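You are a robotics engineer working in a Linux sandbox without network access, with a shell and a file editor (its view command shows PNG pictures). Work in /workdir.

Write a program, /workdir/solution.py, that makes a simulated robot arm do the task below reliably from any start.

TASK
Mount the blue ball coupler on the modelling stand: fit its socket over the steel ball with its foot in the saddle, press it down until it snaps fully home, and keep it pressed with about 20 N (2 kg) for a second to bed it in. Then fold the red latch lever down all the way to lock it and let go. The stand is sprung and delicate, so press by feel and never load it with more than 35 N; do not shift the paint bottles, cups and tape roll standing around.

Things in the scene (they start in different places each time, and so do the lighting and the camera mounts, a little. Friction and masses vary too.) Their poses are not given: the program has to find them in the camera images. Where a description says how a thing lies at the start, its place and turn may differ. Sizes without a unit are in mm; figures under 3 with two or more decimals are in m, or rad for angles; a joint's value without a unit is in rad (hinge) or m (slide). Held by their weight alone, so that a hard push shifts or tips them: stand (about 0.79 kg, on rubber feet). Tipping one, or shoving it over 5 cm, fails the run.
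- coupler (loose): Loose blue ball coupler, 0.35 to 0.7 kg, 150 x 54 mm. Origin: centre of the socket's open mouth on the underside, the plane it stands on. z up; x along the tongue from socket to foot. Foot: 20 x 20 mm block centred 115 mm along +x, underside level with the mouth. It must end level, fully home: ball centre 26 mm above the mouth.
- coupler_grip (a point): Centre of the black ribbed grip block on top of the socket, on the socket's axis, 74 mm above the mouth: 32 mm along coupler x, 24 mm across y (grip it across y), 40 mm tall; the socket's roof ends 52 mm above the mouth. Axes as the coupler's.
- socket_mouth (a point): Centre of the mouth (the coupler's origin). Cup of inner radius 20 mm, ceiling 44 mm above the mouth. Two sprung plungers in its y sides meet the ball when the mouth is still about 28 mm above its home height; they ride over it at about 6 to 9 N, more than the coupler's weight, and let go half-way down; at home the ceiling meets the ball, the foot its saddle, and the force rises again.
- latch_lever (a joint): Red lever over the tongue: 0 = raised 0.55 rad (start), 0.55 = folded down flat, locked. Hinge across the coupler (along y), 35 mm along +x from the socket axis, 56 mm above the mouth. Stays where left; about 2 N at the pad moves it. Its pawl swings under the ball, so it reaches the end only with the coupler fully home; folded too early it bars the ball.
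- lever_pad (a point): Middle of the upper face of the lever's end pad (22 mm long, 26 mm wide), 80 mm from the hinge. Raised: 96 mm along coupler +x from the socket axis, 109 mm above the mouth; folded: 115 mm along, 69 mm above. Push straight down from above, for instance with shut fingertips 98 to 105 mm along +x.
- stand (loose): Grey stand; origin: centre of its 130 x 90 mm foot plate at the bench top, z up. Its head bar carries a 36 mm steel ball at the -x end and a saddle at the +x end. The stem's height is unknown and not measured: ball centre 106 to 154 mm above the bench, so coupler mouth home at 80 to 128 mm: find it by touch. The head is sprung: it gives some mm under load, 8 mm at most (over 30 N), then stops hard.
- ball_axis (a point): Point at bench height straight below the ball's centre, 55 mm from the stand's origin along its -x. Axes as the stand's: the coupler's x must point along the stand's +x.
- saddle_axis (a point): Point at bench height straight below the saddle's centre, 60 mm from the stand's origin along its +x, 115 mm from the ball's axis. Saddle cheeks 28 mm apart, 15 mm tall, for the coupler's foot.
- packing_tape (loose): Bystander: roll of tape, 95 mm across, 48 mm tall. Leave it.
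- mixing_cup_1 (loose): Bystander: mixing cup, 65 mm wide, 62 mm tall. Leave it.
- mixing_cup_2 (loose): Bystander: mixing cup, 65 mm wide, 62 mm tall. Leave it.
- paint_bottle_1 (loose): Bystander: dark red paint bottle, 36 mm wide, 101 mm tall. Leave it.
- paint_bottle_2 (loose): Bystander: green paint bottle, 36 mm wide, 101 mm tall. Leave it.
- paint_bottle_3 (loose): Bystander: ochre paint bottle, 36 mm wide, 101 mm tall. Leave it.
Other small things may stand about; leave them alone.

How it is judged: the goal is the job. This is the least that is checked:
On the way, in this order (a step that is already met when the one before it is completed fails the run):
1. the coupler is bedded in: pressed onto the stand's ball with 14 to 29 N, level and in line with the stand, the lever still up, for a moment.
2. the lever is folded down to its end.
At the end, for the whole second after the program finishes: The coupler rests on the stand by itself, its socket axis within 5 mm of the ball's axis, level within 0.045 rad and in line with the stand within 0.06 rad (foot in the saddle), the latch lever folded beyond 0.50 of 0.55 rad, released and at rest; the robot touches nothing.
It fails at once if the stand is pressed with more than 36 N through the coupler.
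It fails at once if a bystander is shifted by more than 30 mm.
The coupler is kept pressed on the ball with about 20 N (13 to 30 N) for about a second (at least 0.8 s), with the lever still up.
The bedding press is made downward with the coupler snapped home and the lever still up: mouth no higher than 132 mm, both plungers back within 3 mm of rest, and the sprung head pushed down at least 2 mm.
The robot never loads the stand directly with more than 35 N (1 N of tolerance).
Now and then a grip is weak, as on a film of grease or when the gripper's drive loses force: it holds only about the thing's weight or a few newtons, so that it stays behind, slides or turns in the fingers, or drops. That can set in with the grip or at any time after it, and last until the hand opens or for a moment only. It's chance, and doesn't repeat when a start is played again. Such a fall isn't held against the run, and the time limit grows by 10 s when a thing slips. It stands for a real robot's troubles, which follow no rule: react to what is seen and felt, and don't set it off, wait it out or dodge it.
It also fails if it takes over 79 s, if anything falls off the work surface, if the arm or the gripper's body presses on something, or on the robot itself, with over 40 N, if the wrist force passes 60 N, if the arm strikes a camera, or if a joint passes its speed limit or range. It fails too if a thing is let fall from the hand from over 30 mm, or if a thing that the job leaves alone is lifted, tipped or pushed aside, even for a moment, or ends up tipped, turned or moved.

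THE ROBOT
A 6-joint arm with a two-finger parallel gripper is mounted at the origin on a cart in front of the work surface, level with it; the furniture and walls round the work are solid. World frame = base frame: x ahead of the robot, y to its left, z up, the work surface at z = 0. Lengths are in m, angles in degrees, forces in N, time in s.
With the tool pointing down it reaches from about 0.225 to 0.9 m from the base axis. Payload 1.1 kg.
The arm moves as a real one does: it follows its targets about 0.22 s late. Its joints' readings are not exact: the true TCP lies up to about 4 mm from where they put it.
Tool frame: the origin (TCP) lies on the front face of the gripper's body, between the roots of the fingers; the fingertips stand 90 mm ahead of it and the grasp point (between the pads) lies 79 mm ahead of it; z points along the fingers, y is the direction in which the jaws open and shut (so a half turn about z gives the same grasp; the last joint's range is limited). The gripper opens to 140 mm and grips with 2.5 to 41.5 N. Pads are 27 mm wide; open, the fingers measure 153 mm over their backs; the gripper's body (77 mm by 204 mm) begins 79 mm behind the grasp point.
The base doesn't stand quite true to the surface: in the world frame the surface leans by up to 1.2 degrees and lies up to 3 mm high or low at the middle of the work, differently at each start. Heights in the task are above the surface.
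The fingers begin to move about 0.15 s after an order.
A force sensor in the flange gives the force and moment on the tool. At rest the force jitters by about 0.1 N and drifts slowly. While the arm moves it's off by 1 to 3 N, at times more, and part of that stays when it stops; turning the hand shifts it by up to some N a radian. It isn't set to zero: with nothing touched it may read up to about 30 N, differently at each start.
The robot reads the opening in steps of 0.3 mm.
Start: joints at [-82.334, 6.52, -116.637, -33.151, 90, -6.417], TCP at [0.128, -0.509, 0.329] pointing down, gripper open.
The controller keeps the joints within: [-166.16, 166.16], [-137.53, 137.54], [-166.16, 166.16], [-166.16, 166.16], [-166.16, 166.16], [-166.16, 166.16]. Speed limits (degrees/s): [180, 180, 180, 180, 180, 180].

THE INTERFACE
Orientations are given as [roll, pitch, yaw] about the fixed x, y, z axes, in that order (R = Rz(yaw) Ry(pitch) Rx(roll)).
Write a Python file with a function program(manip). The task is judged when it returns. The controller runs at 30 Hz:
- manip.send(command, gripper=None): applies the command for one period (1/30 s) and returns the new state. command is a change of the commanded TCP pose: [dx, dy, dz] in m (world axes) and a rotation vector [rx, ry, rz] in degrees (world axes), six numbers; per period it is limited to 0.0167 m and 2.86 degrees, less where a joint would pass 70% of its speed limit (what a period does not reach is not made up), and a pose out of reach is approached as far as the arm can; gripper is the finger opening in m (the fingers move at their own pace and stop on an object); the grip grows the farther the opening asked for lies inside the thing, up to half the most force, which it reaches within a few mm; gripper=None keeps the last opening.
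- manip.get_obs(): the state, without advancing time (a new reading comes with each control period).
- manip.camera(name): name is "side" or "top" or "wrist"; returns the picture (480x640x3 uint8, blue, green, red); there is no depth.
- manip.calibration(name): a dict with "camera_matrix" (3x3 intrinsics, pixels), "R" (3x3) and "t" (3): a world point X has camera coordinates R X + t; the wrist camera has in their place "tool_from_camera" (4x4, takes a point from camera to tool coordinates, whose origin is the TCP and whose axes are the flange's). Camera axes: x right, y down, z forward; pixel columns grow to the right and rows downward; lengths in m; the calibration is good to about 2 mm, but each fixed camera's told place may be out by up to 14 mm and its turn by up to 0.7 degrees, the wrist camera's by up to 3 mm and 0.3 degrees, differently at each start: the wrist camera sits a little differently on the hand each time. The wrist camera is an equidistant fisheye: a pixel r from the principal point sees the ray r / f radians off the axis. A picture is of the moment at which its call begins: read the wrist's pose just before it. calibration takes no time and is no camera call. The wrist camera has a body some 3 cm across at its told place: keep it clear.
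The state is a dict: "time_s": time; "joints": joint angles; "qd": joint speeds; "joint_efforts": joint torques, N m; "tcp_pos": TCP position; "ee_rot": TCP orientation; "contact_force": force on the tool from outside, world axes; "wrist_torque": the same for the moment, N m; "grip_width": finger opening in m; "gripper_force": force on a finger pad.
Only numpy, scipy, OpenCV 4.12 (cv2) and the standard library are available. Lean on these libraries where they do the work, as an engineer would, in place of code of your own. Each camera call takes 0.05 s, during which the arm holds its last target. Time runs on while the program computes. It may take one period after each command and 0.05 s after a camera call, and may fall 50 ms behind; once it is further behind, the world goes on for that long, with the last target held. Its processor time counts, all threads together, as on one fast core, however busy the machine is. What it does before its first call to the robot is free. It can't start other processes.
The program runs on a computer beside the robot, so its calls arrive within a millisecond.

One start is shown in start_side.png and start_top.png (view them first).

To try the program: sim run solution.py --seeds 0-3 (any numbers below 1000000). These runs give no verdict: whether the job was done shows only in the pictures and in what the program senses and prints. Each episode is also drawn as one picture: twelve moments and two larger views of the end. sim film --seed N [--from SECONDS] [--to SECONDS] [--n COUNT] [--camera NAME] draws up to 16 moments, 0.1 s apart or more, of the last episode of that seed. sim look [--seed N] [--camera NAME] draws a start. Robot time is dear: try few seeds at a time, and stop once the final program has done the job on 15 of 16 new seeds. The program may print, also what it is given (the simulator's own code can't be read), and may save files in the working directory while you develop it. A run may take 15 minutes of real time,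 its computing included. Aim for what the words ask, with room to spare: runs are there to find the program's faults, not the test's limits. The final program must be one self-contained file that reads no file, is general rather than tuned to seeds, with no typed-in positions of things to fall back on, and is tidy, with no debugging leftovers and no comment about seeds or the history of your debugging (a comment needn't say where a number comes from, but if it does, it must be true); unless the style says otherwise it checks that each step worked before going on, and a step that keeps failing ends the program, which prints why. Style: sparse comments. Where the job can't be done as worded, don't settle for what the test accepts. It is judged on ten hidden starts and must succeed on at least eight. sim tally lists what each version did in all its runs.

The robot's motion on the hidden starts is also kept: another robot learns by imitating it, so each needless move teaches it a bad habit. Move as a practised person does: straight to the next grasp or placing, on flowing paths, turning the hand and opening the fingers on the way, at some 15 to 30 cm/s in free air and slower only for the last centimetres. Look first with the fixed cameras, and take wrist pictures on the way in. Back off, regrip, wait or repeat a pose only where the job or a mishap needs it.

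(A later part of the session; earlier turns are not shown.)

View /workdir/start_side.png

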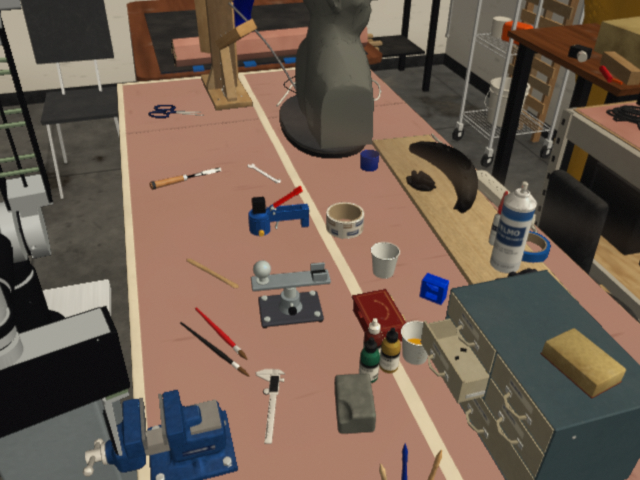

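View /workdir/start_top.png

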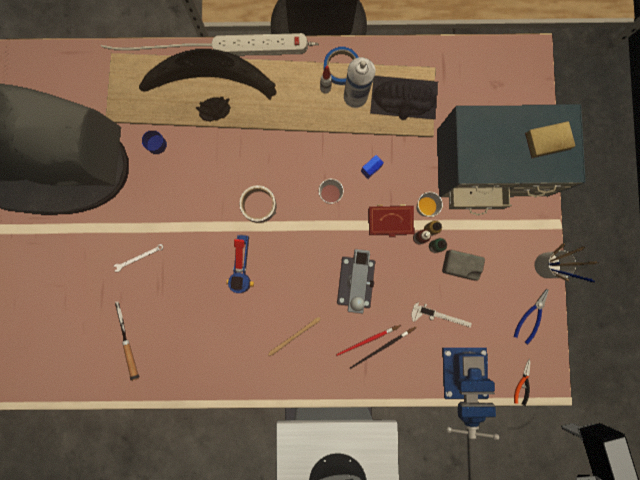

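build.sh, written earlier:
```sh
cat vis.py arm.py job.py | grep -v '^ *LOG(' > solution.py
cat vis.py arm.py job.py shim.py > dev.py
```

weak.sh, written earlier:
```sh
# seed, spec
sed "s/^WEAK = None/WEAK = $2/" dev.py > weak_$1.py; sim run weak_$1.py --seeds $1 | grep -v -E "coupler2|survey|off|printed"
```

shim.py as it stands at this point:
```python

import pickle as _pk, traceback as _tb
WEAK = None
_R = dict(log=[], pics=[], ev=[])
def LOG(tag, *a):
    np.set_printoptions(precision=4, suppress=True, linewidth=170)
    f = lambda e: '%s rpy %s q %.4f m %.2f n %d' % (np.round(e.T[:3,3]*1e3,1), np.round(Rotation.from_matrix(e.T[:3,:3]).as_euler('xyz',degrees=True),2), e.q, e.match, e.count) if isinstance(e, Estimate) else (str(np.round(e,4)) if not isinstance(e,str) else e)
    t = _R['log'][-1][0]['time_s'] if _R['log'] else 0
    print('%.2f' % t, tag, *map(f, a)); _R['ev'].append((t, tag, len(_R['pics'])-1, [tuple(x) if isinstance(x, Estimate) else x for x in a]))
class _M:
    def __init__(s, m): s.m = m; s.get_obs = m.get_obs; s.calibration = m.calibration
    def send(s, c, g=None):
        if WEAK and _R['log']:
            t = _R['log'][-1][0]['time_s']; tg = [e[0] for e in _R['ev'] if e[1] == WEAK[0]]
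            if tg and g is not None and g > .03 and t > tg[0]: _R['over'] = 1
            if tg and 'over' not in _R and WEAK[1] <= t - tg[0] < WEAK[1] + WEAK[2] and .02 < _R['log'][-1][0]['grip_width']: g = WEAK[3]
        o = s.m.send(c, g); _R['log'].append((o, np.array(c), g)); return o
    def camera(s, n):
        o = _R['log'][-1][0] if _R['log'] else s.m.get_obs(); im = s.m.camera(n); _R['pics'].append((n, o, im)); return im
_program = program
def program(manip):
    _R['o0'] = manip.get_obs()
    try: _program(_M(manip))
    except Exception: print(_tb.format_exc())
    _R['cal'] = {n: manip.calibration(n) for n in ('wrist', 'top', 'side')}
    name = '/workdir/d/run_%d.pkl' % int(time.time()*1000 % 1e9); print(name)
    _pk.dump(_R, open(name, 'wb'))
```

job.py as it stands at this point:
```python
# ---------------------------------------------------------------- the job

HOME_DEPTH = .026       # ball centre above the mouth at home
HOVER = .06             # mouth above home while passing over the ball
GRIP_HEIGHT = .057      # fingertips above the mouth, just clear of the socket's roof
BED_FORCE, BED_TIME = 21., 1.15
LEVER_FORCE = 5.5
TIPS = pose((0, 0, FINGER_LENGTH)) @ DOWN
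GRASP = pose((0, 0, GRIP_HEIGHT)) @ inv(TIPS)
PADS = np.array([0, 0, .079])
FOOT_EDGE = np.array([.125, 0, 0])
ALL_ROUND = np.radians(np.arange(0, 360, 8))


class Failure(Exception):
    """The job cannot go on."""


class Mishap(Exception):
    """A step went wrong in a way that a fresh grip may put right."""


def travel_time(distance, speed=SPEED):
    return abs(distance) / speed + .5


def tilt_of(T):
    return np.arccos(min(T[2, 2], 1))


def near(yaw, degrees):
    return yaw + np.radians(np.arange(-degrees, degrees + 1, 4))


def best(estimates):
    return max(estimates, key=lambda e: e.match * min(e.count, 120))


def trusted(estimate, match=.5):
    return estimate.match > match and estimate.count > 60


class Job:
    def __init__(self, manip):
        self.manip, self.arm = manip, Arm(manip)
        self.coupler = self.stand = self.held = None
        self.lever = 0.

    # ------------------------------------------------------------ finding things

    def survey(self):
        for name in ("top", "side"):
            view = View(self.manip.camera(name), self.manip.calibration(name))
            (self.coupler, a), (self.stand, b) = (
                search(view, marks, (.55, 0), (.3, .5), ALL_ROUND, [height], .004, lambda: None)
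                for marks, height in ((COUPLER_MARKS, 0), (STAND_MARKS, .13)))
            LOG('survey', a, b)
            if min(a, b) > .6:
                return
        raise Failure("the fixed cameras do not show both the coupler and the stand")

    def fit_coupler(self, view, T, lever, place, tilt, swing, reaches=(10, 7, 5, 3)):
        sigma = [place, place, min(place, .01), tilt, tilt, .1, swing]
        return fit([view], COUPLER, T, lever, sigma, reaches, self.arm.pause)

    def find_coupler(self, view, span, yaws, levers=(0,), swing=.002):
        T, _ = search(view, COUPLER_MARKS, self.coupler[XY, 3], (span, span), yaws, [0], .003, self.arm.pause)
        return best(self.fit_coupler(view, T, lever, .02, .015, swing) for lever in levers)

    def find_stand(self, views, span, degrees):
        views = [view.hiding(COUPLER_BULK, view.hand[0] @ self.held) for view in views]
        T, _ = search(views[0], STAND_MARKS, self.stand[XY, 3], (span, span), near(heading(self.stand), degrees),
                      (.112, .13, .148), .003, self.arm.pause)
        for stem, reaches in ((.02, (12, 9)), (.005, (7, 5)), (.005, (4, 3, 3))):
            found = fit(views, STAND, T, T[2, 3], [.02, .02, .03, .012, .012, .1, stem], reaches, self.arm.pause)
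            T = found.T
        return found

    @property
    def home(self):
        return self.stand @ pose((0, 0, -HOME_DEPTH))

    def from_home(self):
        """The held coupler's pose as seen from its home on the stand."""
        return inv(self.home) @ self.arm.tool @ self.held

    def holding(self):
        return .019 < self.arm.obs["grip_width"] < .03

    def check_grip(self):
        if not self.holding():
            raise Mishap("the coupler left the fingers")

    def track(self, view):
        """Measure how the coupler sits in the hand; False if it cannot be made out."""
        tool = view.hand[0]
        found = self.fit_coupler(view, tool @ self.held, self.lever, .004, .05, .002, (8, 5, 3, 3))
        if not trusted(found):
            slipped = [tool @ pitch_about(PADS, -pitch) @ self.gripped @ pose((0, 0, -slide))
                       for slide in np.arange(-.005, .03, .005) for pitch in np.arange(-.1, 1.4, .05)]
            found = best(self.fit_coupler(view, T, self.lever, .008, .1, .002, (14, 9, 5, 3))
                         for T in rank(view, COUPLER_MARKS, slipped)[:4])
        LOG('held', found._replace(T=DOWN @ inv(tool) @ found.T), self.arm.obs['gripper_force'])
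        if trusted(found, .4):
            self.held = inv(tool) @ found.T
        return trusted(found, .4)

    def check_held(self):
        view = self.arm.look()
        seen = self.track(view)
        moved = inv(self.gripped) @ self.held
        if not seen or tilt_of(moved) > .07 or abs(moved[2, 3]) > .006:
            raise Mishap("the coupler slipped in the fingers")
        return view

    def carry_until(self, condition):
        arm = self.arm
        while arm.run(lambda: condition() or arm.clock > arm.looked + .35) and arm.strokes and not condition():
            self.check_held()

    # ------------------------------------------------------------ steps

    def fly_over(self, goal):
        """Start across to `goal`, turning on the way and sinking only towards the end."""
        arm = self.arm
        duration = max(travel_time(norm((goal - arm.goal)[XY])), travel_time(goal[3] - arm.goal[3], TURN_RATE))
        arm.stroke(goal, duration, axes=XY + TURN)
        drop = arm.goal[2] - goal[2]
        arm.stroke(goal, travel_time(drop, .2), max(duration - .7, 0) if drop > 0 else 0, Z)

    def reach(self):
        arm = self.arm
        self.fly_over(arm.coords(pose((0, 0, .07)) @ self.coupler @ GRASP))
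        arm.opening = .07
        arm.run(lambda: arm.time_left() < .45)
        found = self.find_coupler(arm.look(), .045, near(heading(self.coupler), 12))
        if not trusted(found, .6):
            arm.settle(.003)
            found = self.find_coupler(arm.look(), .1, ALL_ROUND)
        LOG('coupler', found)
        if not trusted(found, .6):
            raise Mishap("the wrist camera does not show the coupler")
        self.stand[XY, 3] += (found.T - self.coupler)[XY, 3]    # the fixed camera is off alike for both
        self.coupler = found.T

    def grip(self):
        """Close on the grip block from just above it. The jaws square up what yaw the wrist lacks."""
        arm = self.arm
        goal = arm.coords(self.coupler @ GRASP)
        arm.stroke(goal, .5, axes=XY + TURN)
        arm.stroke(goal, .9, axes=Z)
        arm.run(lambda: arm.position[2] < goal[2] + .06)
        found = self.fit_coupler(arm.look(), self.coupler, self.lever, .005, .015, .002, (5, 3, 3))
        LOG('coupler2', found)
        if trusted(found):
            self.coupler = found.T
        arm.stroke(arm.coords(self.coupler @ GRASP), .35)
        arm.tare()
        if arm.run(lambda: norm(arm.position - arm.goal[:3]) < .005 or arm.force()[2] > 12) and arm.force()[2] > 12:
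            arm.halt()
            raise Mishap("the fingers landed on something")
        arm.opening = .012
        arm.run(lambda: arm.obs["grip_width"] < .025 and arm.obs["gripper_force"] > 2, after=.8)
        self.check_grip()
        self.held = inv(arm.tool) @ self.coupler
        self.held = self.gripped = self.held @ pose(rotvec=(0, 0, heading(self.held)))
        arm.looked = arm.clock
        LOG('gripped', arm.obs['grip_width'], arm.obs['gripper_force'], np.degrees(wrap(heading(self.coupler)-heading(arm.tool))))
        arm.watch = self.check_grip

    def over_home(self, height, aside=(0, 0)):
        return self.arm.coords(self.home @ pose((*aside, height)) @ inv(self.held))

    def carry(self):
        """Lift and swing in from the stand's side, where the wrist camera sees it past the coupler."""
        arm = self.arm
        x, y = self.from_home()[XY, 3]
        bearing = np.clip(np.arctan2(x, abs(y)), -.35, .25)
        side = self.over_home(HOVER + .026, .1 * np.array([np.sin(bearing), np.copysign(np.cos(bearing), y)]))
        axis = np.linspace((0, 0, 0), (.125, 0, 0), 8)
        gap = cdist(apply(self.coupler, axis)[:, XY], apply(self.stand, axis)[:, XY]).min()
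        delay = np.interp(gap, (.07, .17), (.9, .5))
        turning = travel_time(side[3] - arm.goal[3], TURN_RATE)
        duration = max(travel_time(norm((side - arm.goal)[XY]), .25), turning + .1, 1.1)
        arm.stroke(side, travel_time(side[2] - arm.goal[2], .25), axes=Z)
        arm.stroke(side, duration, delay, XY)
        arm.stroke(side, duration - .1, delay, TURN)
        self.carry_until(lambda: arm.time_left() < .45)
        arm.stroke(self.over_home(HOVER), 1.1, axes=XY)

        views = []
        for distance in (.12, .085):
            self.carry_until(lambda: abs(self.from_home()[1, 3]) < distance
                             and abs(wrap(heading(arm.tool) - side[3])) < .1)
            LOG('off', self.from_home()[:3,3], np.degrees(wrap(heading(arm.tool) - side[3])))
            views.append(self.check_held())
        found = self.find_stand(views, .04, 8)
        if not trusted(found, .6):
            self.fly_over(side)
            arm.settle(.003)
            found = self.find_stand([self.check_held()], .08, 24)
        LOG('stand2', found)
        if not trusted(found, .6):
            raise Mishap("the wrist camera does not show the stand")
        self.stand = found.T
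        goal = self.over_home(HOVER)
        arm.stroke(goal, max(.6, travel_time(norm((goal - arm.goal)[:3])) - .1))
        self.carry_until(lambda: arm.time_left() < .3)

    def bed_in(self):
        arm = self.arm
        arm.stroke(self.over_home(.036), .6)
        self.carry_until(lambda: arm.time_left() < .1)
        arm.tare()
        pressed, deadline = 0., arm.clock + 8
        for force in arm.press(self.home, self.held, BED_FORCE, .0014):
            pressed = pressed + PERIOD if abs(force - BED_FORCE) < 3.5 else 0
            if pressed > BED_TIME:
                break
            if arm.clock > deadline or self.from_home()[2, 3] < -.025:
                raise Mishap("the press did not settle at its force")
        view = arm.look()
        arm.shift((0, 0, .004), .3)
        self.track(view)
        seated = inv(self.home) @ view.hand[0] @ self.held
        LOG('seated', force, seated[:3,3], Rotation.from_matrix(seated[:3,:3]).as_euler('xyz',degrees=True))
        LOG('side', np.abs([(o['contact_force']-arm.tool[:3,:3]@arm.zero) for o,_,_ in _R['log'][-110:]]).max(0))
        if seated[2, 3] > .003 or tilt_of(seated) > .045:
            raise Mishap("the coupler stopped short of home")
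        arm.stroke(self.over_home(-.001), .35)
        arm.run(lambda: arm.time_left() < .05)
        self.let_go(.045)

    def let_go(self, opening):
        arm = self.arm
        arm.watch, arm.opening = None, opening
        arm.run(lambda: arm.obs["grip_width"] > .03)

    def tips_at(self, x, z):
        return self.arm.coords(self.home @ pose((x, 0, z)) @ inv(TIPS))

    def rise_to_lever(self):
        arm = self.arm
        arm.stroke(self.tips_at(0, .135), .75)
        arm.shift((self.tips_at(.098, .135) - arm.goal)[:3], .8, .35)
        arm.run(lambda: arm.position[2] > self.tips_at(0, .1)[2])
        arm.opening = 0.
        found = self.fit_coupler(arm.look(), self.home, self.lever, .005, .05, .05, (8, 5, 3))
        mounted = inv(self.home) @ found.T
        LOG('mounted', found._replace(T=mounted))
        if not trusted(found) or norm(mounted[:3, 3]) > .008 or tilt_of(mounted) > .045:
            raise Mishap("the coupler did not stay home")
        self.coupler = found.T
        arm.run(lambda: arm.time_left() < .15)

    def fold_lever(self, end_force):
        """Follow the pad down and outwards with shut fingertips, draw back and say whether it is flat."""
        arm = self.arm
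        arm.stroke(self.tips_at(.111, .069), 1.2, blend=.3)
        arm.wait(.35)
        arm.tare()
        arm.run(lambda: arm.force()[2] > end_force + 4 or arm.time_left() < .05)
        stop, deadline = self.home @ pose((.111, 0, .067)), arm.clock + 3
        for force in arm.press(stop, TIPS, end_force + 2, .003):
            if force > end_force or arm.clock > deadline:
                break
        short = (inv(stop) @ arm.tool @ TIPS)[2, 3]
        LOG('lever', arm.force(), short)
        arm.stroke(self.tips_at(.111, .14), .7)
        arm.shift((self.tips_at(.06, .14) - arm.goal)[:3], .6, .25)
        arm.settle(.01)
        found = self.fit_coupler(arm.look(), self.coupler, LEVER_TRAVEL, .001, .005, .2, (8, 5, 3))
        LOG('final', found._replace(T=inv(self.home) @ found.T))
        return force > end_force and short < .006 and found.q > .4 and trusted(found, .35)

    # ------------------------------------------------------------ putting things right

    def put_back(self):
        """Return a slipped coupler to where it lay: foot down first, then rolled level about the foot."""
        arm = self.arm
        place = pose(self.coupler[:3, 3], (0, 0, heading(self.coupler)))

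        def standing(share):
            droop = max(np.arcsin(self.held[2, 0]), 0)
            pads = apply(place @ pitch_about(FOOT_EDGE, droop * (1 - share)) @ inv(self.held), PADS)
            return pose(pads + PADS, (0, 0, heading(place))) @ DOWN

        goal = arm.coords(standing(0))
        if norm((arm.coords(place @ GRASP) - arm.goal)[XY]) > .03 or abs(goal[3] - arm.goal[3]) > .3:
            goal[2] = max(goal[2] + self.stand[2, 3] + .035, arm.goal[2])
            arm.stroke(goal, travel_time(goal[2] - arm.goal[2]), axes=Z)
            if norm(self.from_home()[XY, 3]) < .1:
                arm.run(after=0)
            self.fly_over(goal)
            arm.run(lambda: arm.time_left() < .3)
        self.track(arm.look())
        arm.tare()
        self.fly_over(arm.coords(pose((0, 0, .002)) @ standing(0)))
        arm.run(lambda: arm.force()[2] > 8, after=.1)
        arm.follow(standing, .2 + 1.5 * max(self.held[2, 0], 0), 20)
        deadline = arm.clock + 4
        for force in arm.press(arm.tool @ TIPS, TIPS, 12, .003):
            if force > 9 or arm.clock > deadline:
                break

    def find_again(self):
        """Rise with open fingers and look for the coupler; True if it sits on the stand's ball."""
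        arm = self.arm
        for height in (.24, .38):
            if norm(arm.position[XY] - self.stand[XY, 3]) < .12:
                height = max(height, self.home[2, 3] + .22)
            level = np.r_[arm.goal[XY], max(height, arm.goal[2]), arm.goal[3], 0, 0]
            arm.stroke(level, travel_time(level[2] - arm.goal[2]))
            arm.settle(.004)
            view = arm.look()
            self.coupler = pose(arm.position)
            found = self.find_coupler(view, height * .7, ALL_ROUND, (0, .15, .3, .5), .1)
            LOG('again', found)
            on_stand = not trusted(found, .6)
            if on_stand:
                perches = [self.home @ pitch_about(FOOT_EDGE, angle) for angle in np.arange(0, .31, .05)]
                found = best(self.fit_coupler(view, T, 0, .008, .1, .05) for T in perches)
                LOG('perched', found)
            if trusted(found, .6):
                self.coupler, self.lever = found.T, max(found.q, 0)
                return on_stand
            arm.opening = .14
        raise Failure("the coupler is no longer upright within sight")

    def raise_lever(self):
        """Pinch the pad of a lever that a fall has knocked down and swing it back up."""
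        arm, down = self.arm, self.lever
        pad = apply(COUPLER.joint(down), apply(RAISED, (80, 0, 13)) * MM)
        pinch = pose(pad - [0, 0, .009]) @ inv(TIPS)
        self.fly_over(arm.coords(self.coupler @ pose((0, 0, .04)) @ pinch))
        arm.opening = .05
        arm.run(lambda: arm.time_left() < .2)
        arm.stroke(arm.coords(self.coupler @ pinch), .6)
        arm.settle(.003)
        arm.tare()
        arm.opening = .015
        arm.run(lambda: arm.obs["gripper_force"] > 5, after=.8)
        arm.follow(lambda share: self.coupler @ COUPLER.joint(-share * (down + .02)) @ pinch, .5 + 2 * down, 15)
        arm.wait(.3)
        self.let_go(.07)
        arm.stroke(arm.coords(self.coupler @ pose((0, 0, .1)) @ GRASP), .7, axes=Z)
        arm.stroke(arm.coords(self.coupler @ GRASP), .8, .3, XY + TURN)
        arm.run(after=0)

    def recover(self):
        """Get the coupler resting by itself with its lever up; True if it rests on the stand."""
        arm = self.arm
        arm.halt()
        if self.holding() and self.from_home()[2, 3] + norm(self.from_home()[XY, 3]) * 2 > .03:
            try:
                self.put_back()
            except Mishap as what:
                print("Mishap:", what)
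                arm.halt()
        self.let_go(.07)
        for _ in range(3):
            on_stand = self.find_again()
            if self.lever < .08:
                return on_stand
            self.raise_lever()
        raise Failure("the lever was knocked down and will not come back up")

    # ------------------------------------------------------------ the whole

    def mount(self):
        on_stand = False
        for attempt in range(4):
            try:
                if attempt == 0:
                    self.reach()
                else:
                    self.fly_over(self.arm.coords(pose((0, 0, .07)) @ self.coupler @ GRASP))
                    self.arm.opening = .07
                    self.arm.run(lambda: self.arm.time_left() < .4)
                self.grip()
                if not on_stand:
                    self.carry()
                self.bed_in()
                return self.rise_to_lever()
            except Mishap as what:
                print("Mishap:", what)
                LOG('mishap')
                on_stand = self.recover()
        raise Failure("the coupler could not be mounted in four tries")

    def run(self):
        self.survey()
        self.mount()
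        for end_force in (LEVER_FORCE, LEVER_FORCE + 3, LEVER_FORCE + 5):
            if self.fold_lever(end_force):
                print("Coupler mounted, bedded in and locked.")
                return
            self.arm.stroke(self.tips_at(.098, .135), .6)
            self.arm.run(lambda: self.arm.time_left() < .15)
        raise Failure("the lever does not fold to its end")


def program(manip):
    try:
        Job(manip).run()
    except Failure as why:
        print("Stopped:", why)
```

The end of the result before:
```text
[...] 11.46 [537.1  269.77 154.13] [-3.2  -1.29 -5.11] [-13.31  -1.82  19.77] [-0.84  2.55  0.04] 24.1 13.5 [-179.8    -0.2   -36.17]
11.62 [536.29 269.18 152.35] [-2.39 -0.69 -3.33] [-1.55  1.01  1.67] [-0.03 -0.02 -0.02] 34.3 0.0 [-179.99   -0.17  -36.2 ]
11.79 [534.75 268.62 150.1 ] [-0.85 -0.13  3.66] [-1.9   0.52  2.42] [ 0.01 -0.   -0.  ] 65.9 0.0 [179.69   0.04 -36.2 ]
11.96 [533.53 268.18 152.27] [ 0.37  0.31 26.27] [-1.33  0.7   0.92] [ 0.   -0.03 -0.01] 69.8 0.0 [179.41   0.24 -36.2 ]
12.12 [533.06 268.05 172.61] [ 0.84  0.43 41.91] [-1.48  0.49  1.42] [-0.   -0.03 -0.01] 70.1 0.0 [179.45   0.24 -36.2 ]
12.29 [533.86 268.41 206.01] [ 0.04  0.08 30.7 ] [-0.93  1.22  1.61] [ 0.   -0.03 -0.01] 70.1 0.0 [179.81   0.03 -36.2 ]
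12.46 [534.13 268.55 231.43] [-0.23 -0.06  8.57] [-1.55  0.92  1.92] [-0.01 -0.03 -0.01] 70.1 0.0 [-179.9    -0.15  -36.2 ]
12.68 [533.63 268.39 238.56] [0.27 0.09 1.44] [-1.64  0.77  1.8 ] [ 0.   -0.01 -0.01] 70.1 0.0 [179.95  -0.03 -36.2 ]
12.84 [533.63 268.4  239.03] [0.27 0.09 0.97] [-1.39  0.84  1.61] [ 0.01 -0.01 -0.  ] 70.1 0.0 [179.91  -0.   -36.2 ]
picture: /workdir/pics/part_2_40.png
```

```bash
cd /workdir; sed -i 's/1.5 \* max(self.held\[2, 0\], 0), 20)/1.7 * max(self.held[2, 0], 0), 14)/' job.py
python3 - <<'E'
s=open('/workdir/shim.py').read()
s=s.replace("and .02 < _R['log'][-1][0]['grip_width']: g = WEAK[3]","and (WEAK[2] < 1 or any(l[0]['gripper_force'] > 0 for l in _R['log'][-4:])): g = WEAK[3]\n            elif tg and t - tg[0] > WEAK[1]: _R['over'] = 1")
open('/workdir/shim.py','w').write(s)
E
sh build.sh; sed -i 's/coupler2|side|survey/coupler2|side|held|survey/' weak.sh
sh weak.sh 43 "('gripped',0.55,0.25,.027)" > a1 & sh weak.sh 44 "('stand2',0.9,99,.0239)" > a2 & sh weak.sh 45 "('stand2',1.8,99,.0240)" > a3 & sh weak.sh 46 "('gripped',0.75,0.25,.027)" > a4; wait; cat a1 a2 a3 a4
```

```text
seed 43: ran (27.91 s, 0.11 s of it while the program computed)
  peaks (forces smoothed over 0.04 s; joint_speed as a share of its limit): {'wrist_N': 14.56, 'joint_speed': 0.38}
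    4.01 coupler [626.7 315.7   1.5] rpy [ -0.03   0.95 174.25] q 0.0003 m 0.75 n 213
    5.36 gripped 0.0249 2.0713 -0.0088
    Mishap: the coupler left the fingers
    6.42 mishap
    7.58 again [635.8 310.9   2.1] rpy [ -0.32   0.31 168.45] q 0.1159 m 0.83 n 231
    12.82 again [634.4 309.4   3.1] rpy [  0.02  -0.08 168.57] q 0.0398 m 0.82 n 205
    14.47 gripped 0.0238 20.7285 -0.0156
    18.04 stand2 [ 482.6 -116.8  130.3] rpy [-0.84 -0.83 15.76] q 0.1279 m 0.76 n 416
    22.44 seated 20.8941 [ 0.0002  0.0007 -0.0033] [-0.1622 -1.3307 -0.237 ]
    23.66 mounted [0.3 1.  1.5] rpy [ 0.46 -0.38 -0.33] q 0.0267 m 0.79 n 193
    25.62 lever [-3.0481  0.2139  7.0359] -0.0008
    26.61 final [0.2 0.9 1.6] rpy [ 0.46 -0.39 -0.09] q 0.5431 m 0.58 n 75
    Coupler mounted, bedded in and locked.
    /workdir/d/run_219652583.pkl
seed 43 drawn, picture: /workdir/pics/film_25_43.png
1 run
seed 44: ran (17.87 s, 0.09 s of it while the program computed)
  peaks (forces smoothed over 0.04 s; joint_speed as a share of its limit): {'wrist_N': 15.09, 'joint_speed': 0.33}
    3.49 coupler [570.8 169.3  -2.9] rpy [-0.17  0.01 -3.31] q 0.0001 m 0.61 n 172
    4.84 gripped 0.0249 2.1217 0.0147
    7.28 stand2 [ 438.1 -102.8  141.8] rpy [-1.59 -0.45 22.09] q 0.1406 m 0.70 n 352
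    12.31 seated 20.6297 [ 0.0003  0.0008 -0.0047] [ 0.2857 -0.3811  0.4423]
    13.56 mounted [0.4 1.  1.3] rpy [ 0.28  0.29 -0.85] q 0.0106 m 0.81 n 198
    15.59 lever [-3.1784  0.4743  6.8473] -0.0024
    16.57 final [-0.1  0.8  1.3] rpy [ 0.28  0.24 -0.87] q 0.5123 m 0.57 n 74
    Coupler mounted, bedded in and locked.
    /workdir/d/run_219628393.pkl
seed 44 drawn, picture: /workdir/pics/film_26_44.png
1 run
seed 45: ran (18.08 s, 0.13 s of it while the program computed)
  peaks (forces smoothed over 0.04 s; joint_speed as a share of its limit): {'wrist_N': 15.85, 'joint_speed': 0.34}
    3.70 coupler [402.7 326.6   3.9] rpy [  0.48   0.34 -13.29] q 0.0002 m 0.74 n 202
    5.12 gripped 0.0238 20.7343 -0.0033
    7.98 stand2 [ 443.7 -103.9  129. ] rpy [-0.45 -0.17 14.79] q 0.1281 m 0.86 n 467
    12.68 seated 20.9824 [-0.0022  0.0008 -0.0046] [ 0.5211 -0.3682  0.4854]
    13.93 mounted [-2.   0.5 -0.4] rpy [ 0.08 -0.13 -0.3 ] q 0.0034 m 0.81 n 197
    15.80 lever [-3.2838  0.7404  6.9133] 0.0001
    16.78 final [-2.2  0.6 -0.2] rpy [ 0.04 -0.15 -0.59] q 0.5903 m 0.63 n 81
    Coupler mounted, bedded in and locked.
    /workdir/d/run_219622181.pkl
seed 45 drawn, picture: /workdir/pics/film_27_45.png
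1 run
seed 46: ran (10.1 s, 0.1 s of it while the program computed)
  peaks (forces smoothed over 0.04 s; joint_speed as a share of its limit): {'wrist_N': 5.28, 'joint_speed': 0.39}
    3.53 coupler [686.7 124.1   1.4] rpy [   0.74   -0.31 -110.72] q 0.0000 m 0.86 n 219
    4.92 gripped 0.0241 20.5559 -0.0127
    Mishap: the coupler left the fingers
    6.17 mishap
    7.28 again [626.  124.   -0.2] rpy [   0.27    0.05 -109.23] q 0.2607 m 0.20 n 56
    7.48 perched [ 492.4 -152.7  100.2] rpy [1.05 1.64 6.97] q 0.0000 m 0.24 n 10
    8.57 again [ 603.2 -147.5    0.3] rpy [ 0.   -0.   12.75] q 0.1710 m 0.12 n 27
    8.80 perched [ 489.4 -154.5  101.8] rpy [ 5.89 -2.81 10.34] q 0.0000 m 0.19 n 19
    Stopped: the coupler is no longer upright within sight
    /workdir/d/run_219612636.pkl
seed 46 drawn, picture: /workdir/pics/film_28_46.png
1 run
```

View /workdir/pics/film_28_46.png

```bash
cd /workdir; sim run dev.py --seeds 100-111 > o.txt; grep -E "ran|ishap|Stopped|Error|locked|seated|lever|again" o.txt | cut -c1-120; grep held o.txt | awk '$NF<20' 
```

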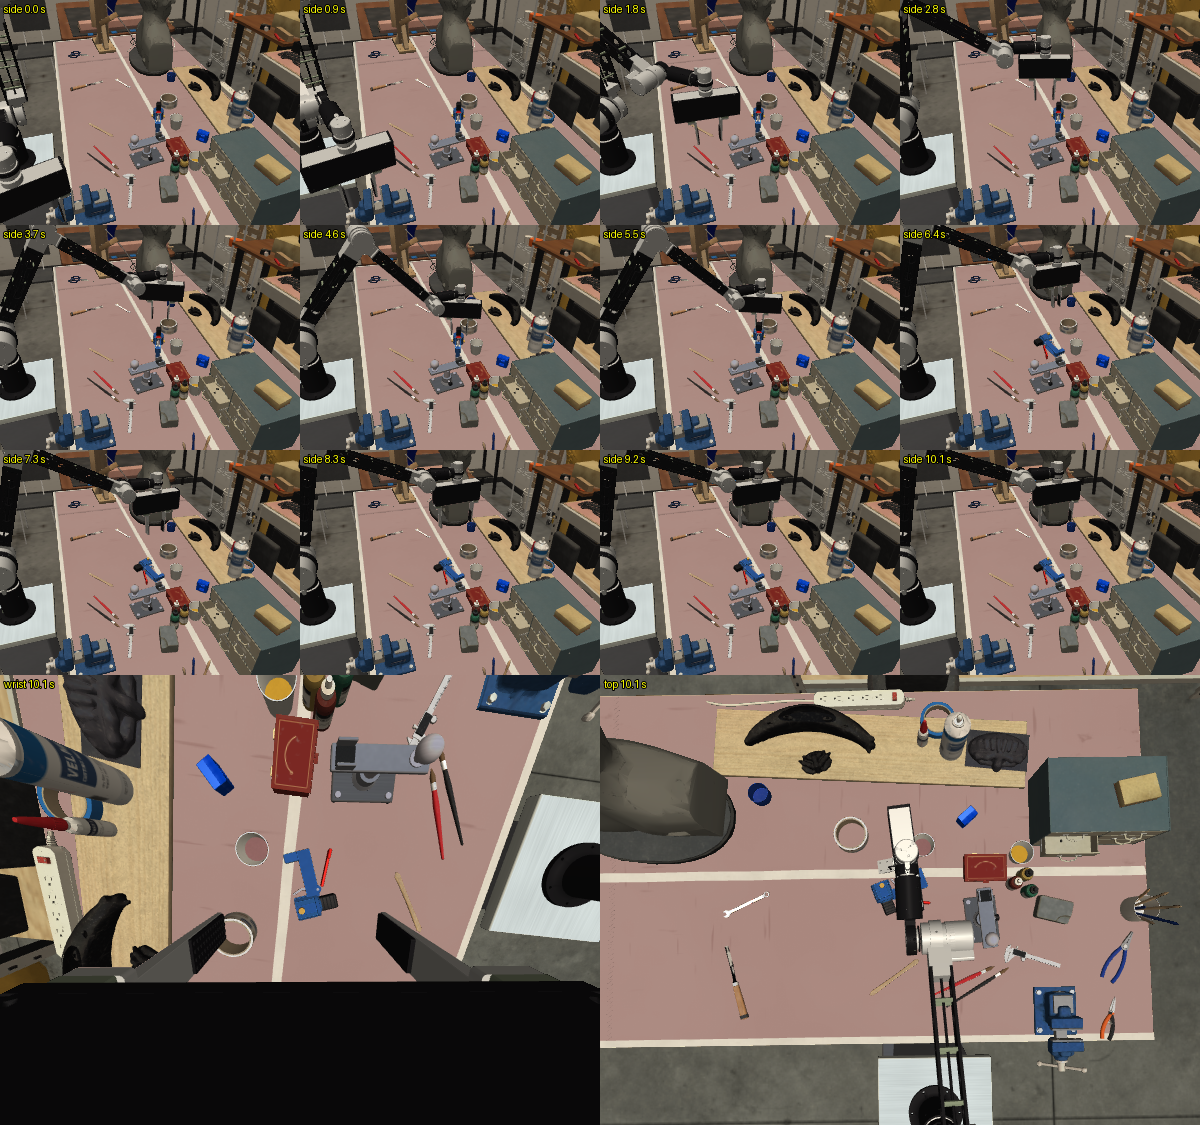

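```text
seed 100: ran (17.69 s, 0.14 s of it while the program computed)
    12.26 seated 21.0577 [ 0.0019  0.0017 -0.0037] [ 0.2463 -0.5117 -0.0661]
    15.41 lever [-3.2506  1.2656  7.1287] -0.0001
    Coupler mounted, bedded in and locked.
seed 101: ran (17.48 s, 0.1 s of it while the program computed)
    12.08 seated 21.0876 [ 0.0015 -0.0004 -0.0037] [ 0.0455 -0.4211  0.4056]
    15.20 lever [-3.279   0.3336  6.7574] -0.0001
    Coupler mounted, bedded in and locked.
seed 102: ran (17.13 s, 0.08 s of it while the program computed)
    11.87 seated 20.7529 [ 0.0021 -0.0002 -0.0044] [-0.1994 -0.4229  0.0727]
    14.85 lever [-3.1388  0.461   7.6275] 0.0023
    Coupler mounted, bedded in and locked.
seed 103: ran (17.72 s, 0.1 s of it while the program computed)
    12.32 seated 20.6748 [ 0.0016 -0.0003 -0.0041] [-0.2655 -0.4336  0.0134]
    15.43 lever [-2.7374 -0.2488  6.8676] 0.0004
    Coupler mounted, bedded in and locked.
seed 104: ran (19.98 s, 0.1 s of it while the program computed)
    14.58 seated 20.5984 [ 0.0013  0.0011 -0.0037] [ 0.1133 -0.6006 -0.0529]
    17.70 lever [-2.9641  0.8968  6.8148] -0.0002
    Coupler mounted, bedded in and locked.
seed 105: ran (16.82 s, 0.12 s of it while the program computed)
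    11.35 seated 20.7054 [ 0.0018  0.0004 -0.0036] [-0.034  -0.4256  0.225 ]
    14.53 lever [-3.7573 -0.0713  7.0115] -0.0006
    Coupler mounted, bedded in and locked.
seed 106: ran (17.97 s, 0.12 s of it while the program computed)
    12.51 seated 20.8133 [ 0.0011  0.0002 -0.0035] [ 0.1684 -0.4117 -0.0919]
    15.69 lever [-4.5774  0.1134  7.7782] -0.0016
    Coupler mounted, bedded in and locked.
seed 107: ran (18.59 s, 0.06 s of it while the program computed)
    13.26 seated 20.7112 [ 0.0015 -0.0003 -0.0037] [-0.1706 -0.3765  0.0516]
    16.31 lever [-4.1433 -0.596   8.0225] 0.0006
    Coupler mounted, bedded in and locked.
seed 108: ran (24.49 s, 0.07 s of it while the program computed)
    Mishap: the coupler slipped in the fingers
    5.92 mishap
    9.36 again [599.4  92.1   2.1] rpy [ -0.73   0.03 157.6 ] q 0.0402 m 0.81 n 202
    19.16 seated 20.4238 [ 0.0021  0.0005 -0.0044] [ 0.2108 -1.2339  0.0862]
    22.21 lever [-3.1508  0.7742  6.87  ] 0.0013
    Coupler mounted, bedded in and locked.
seed 109: ran (17.66 s, 0.09 s of it while the program computed)
    12.22 seated 20.6934 [ 0.0021  0.0005 -0.0037] [-0.2984 -0.5475 -0.0018]
    15.38 lever [-3.5341 -0.4477  6.8481] -0.0002
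    Coupler mounted, bedded in and locked.
seed 110: ran (17.22 s, 0.17 s of it while the program computed)
    11.68 seated 20.6103 [ 0.002   0.0002 -0.0044] [-0.0894 -0.643   0.113 ]
    14.93 lever [-3.5589 -0.0917  6.9286] -0.002
    Coupler mounted, bedded in and locked.
seed 111: ran (17.04 s, 0.09 s of it while the program computed)
    11.61 seated 20.9446 [ 0.0016  0.0001 -0.003 ] [-0.0216 -0.568   0.3804]
    14.76 lever [-4.4059 -0.0344  7.2699] -0.0002
    Coupler mounted, bedded in and locked.
```

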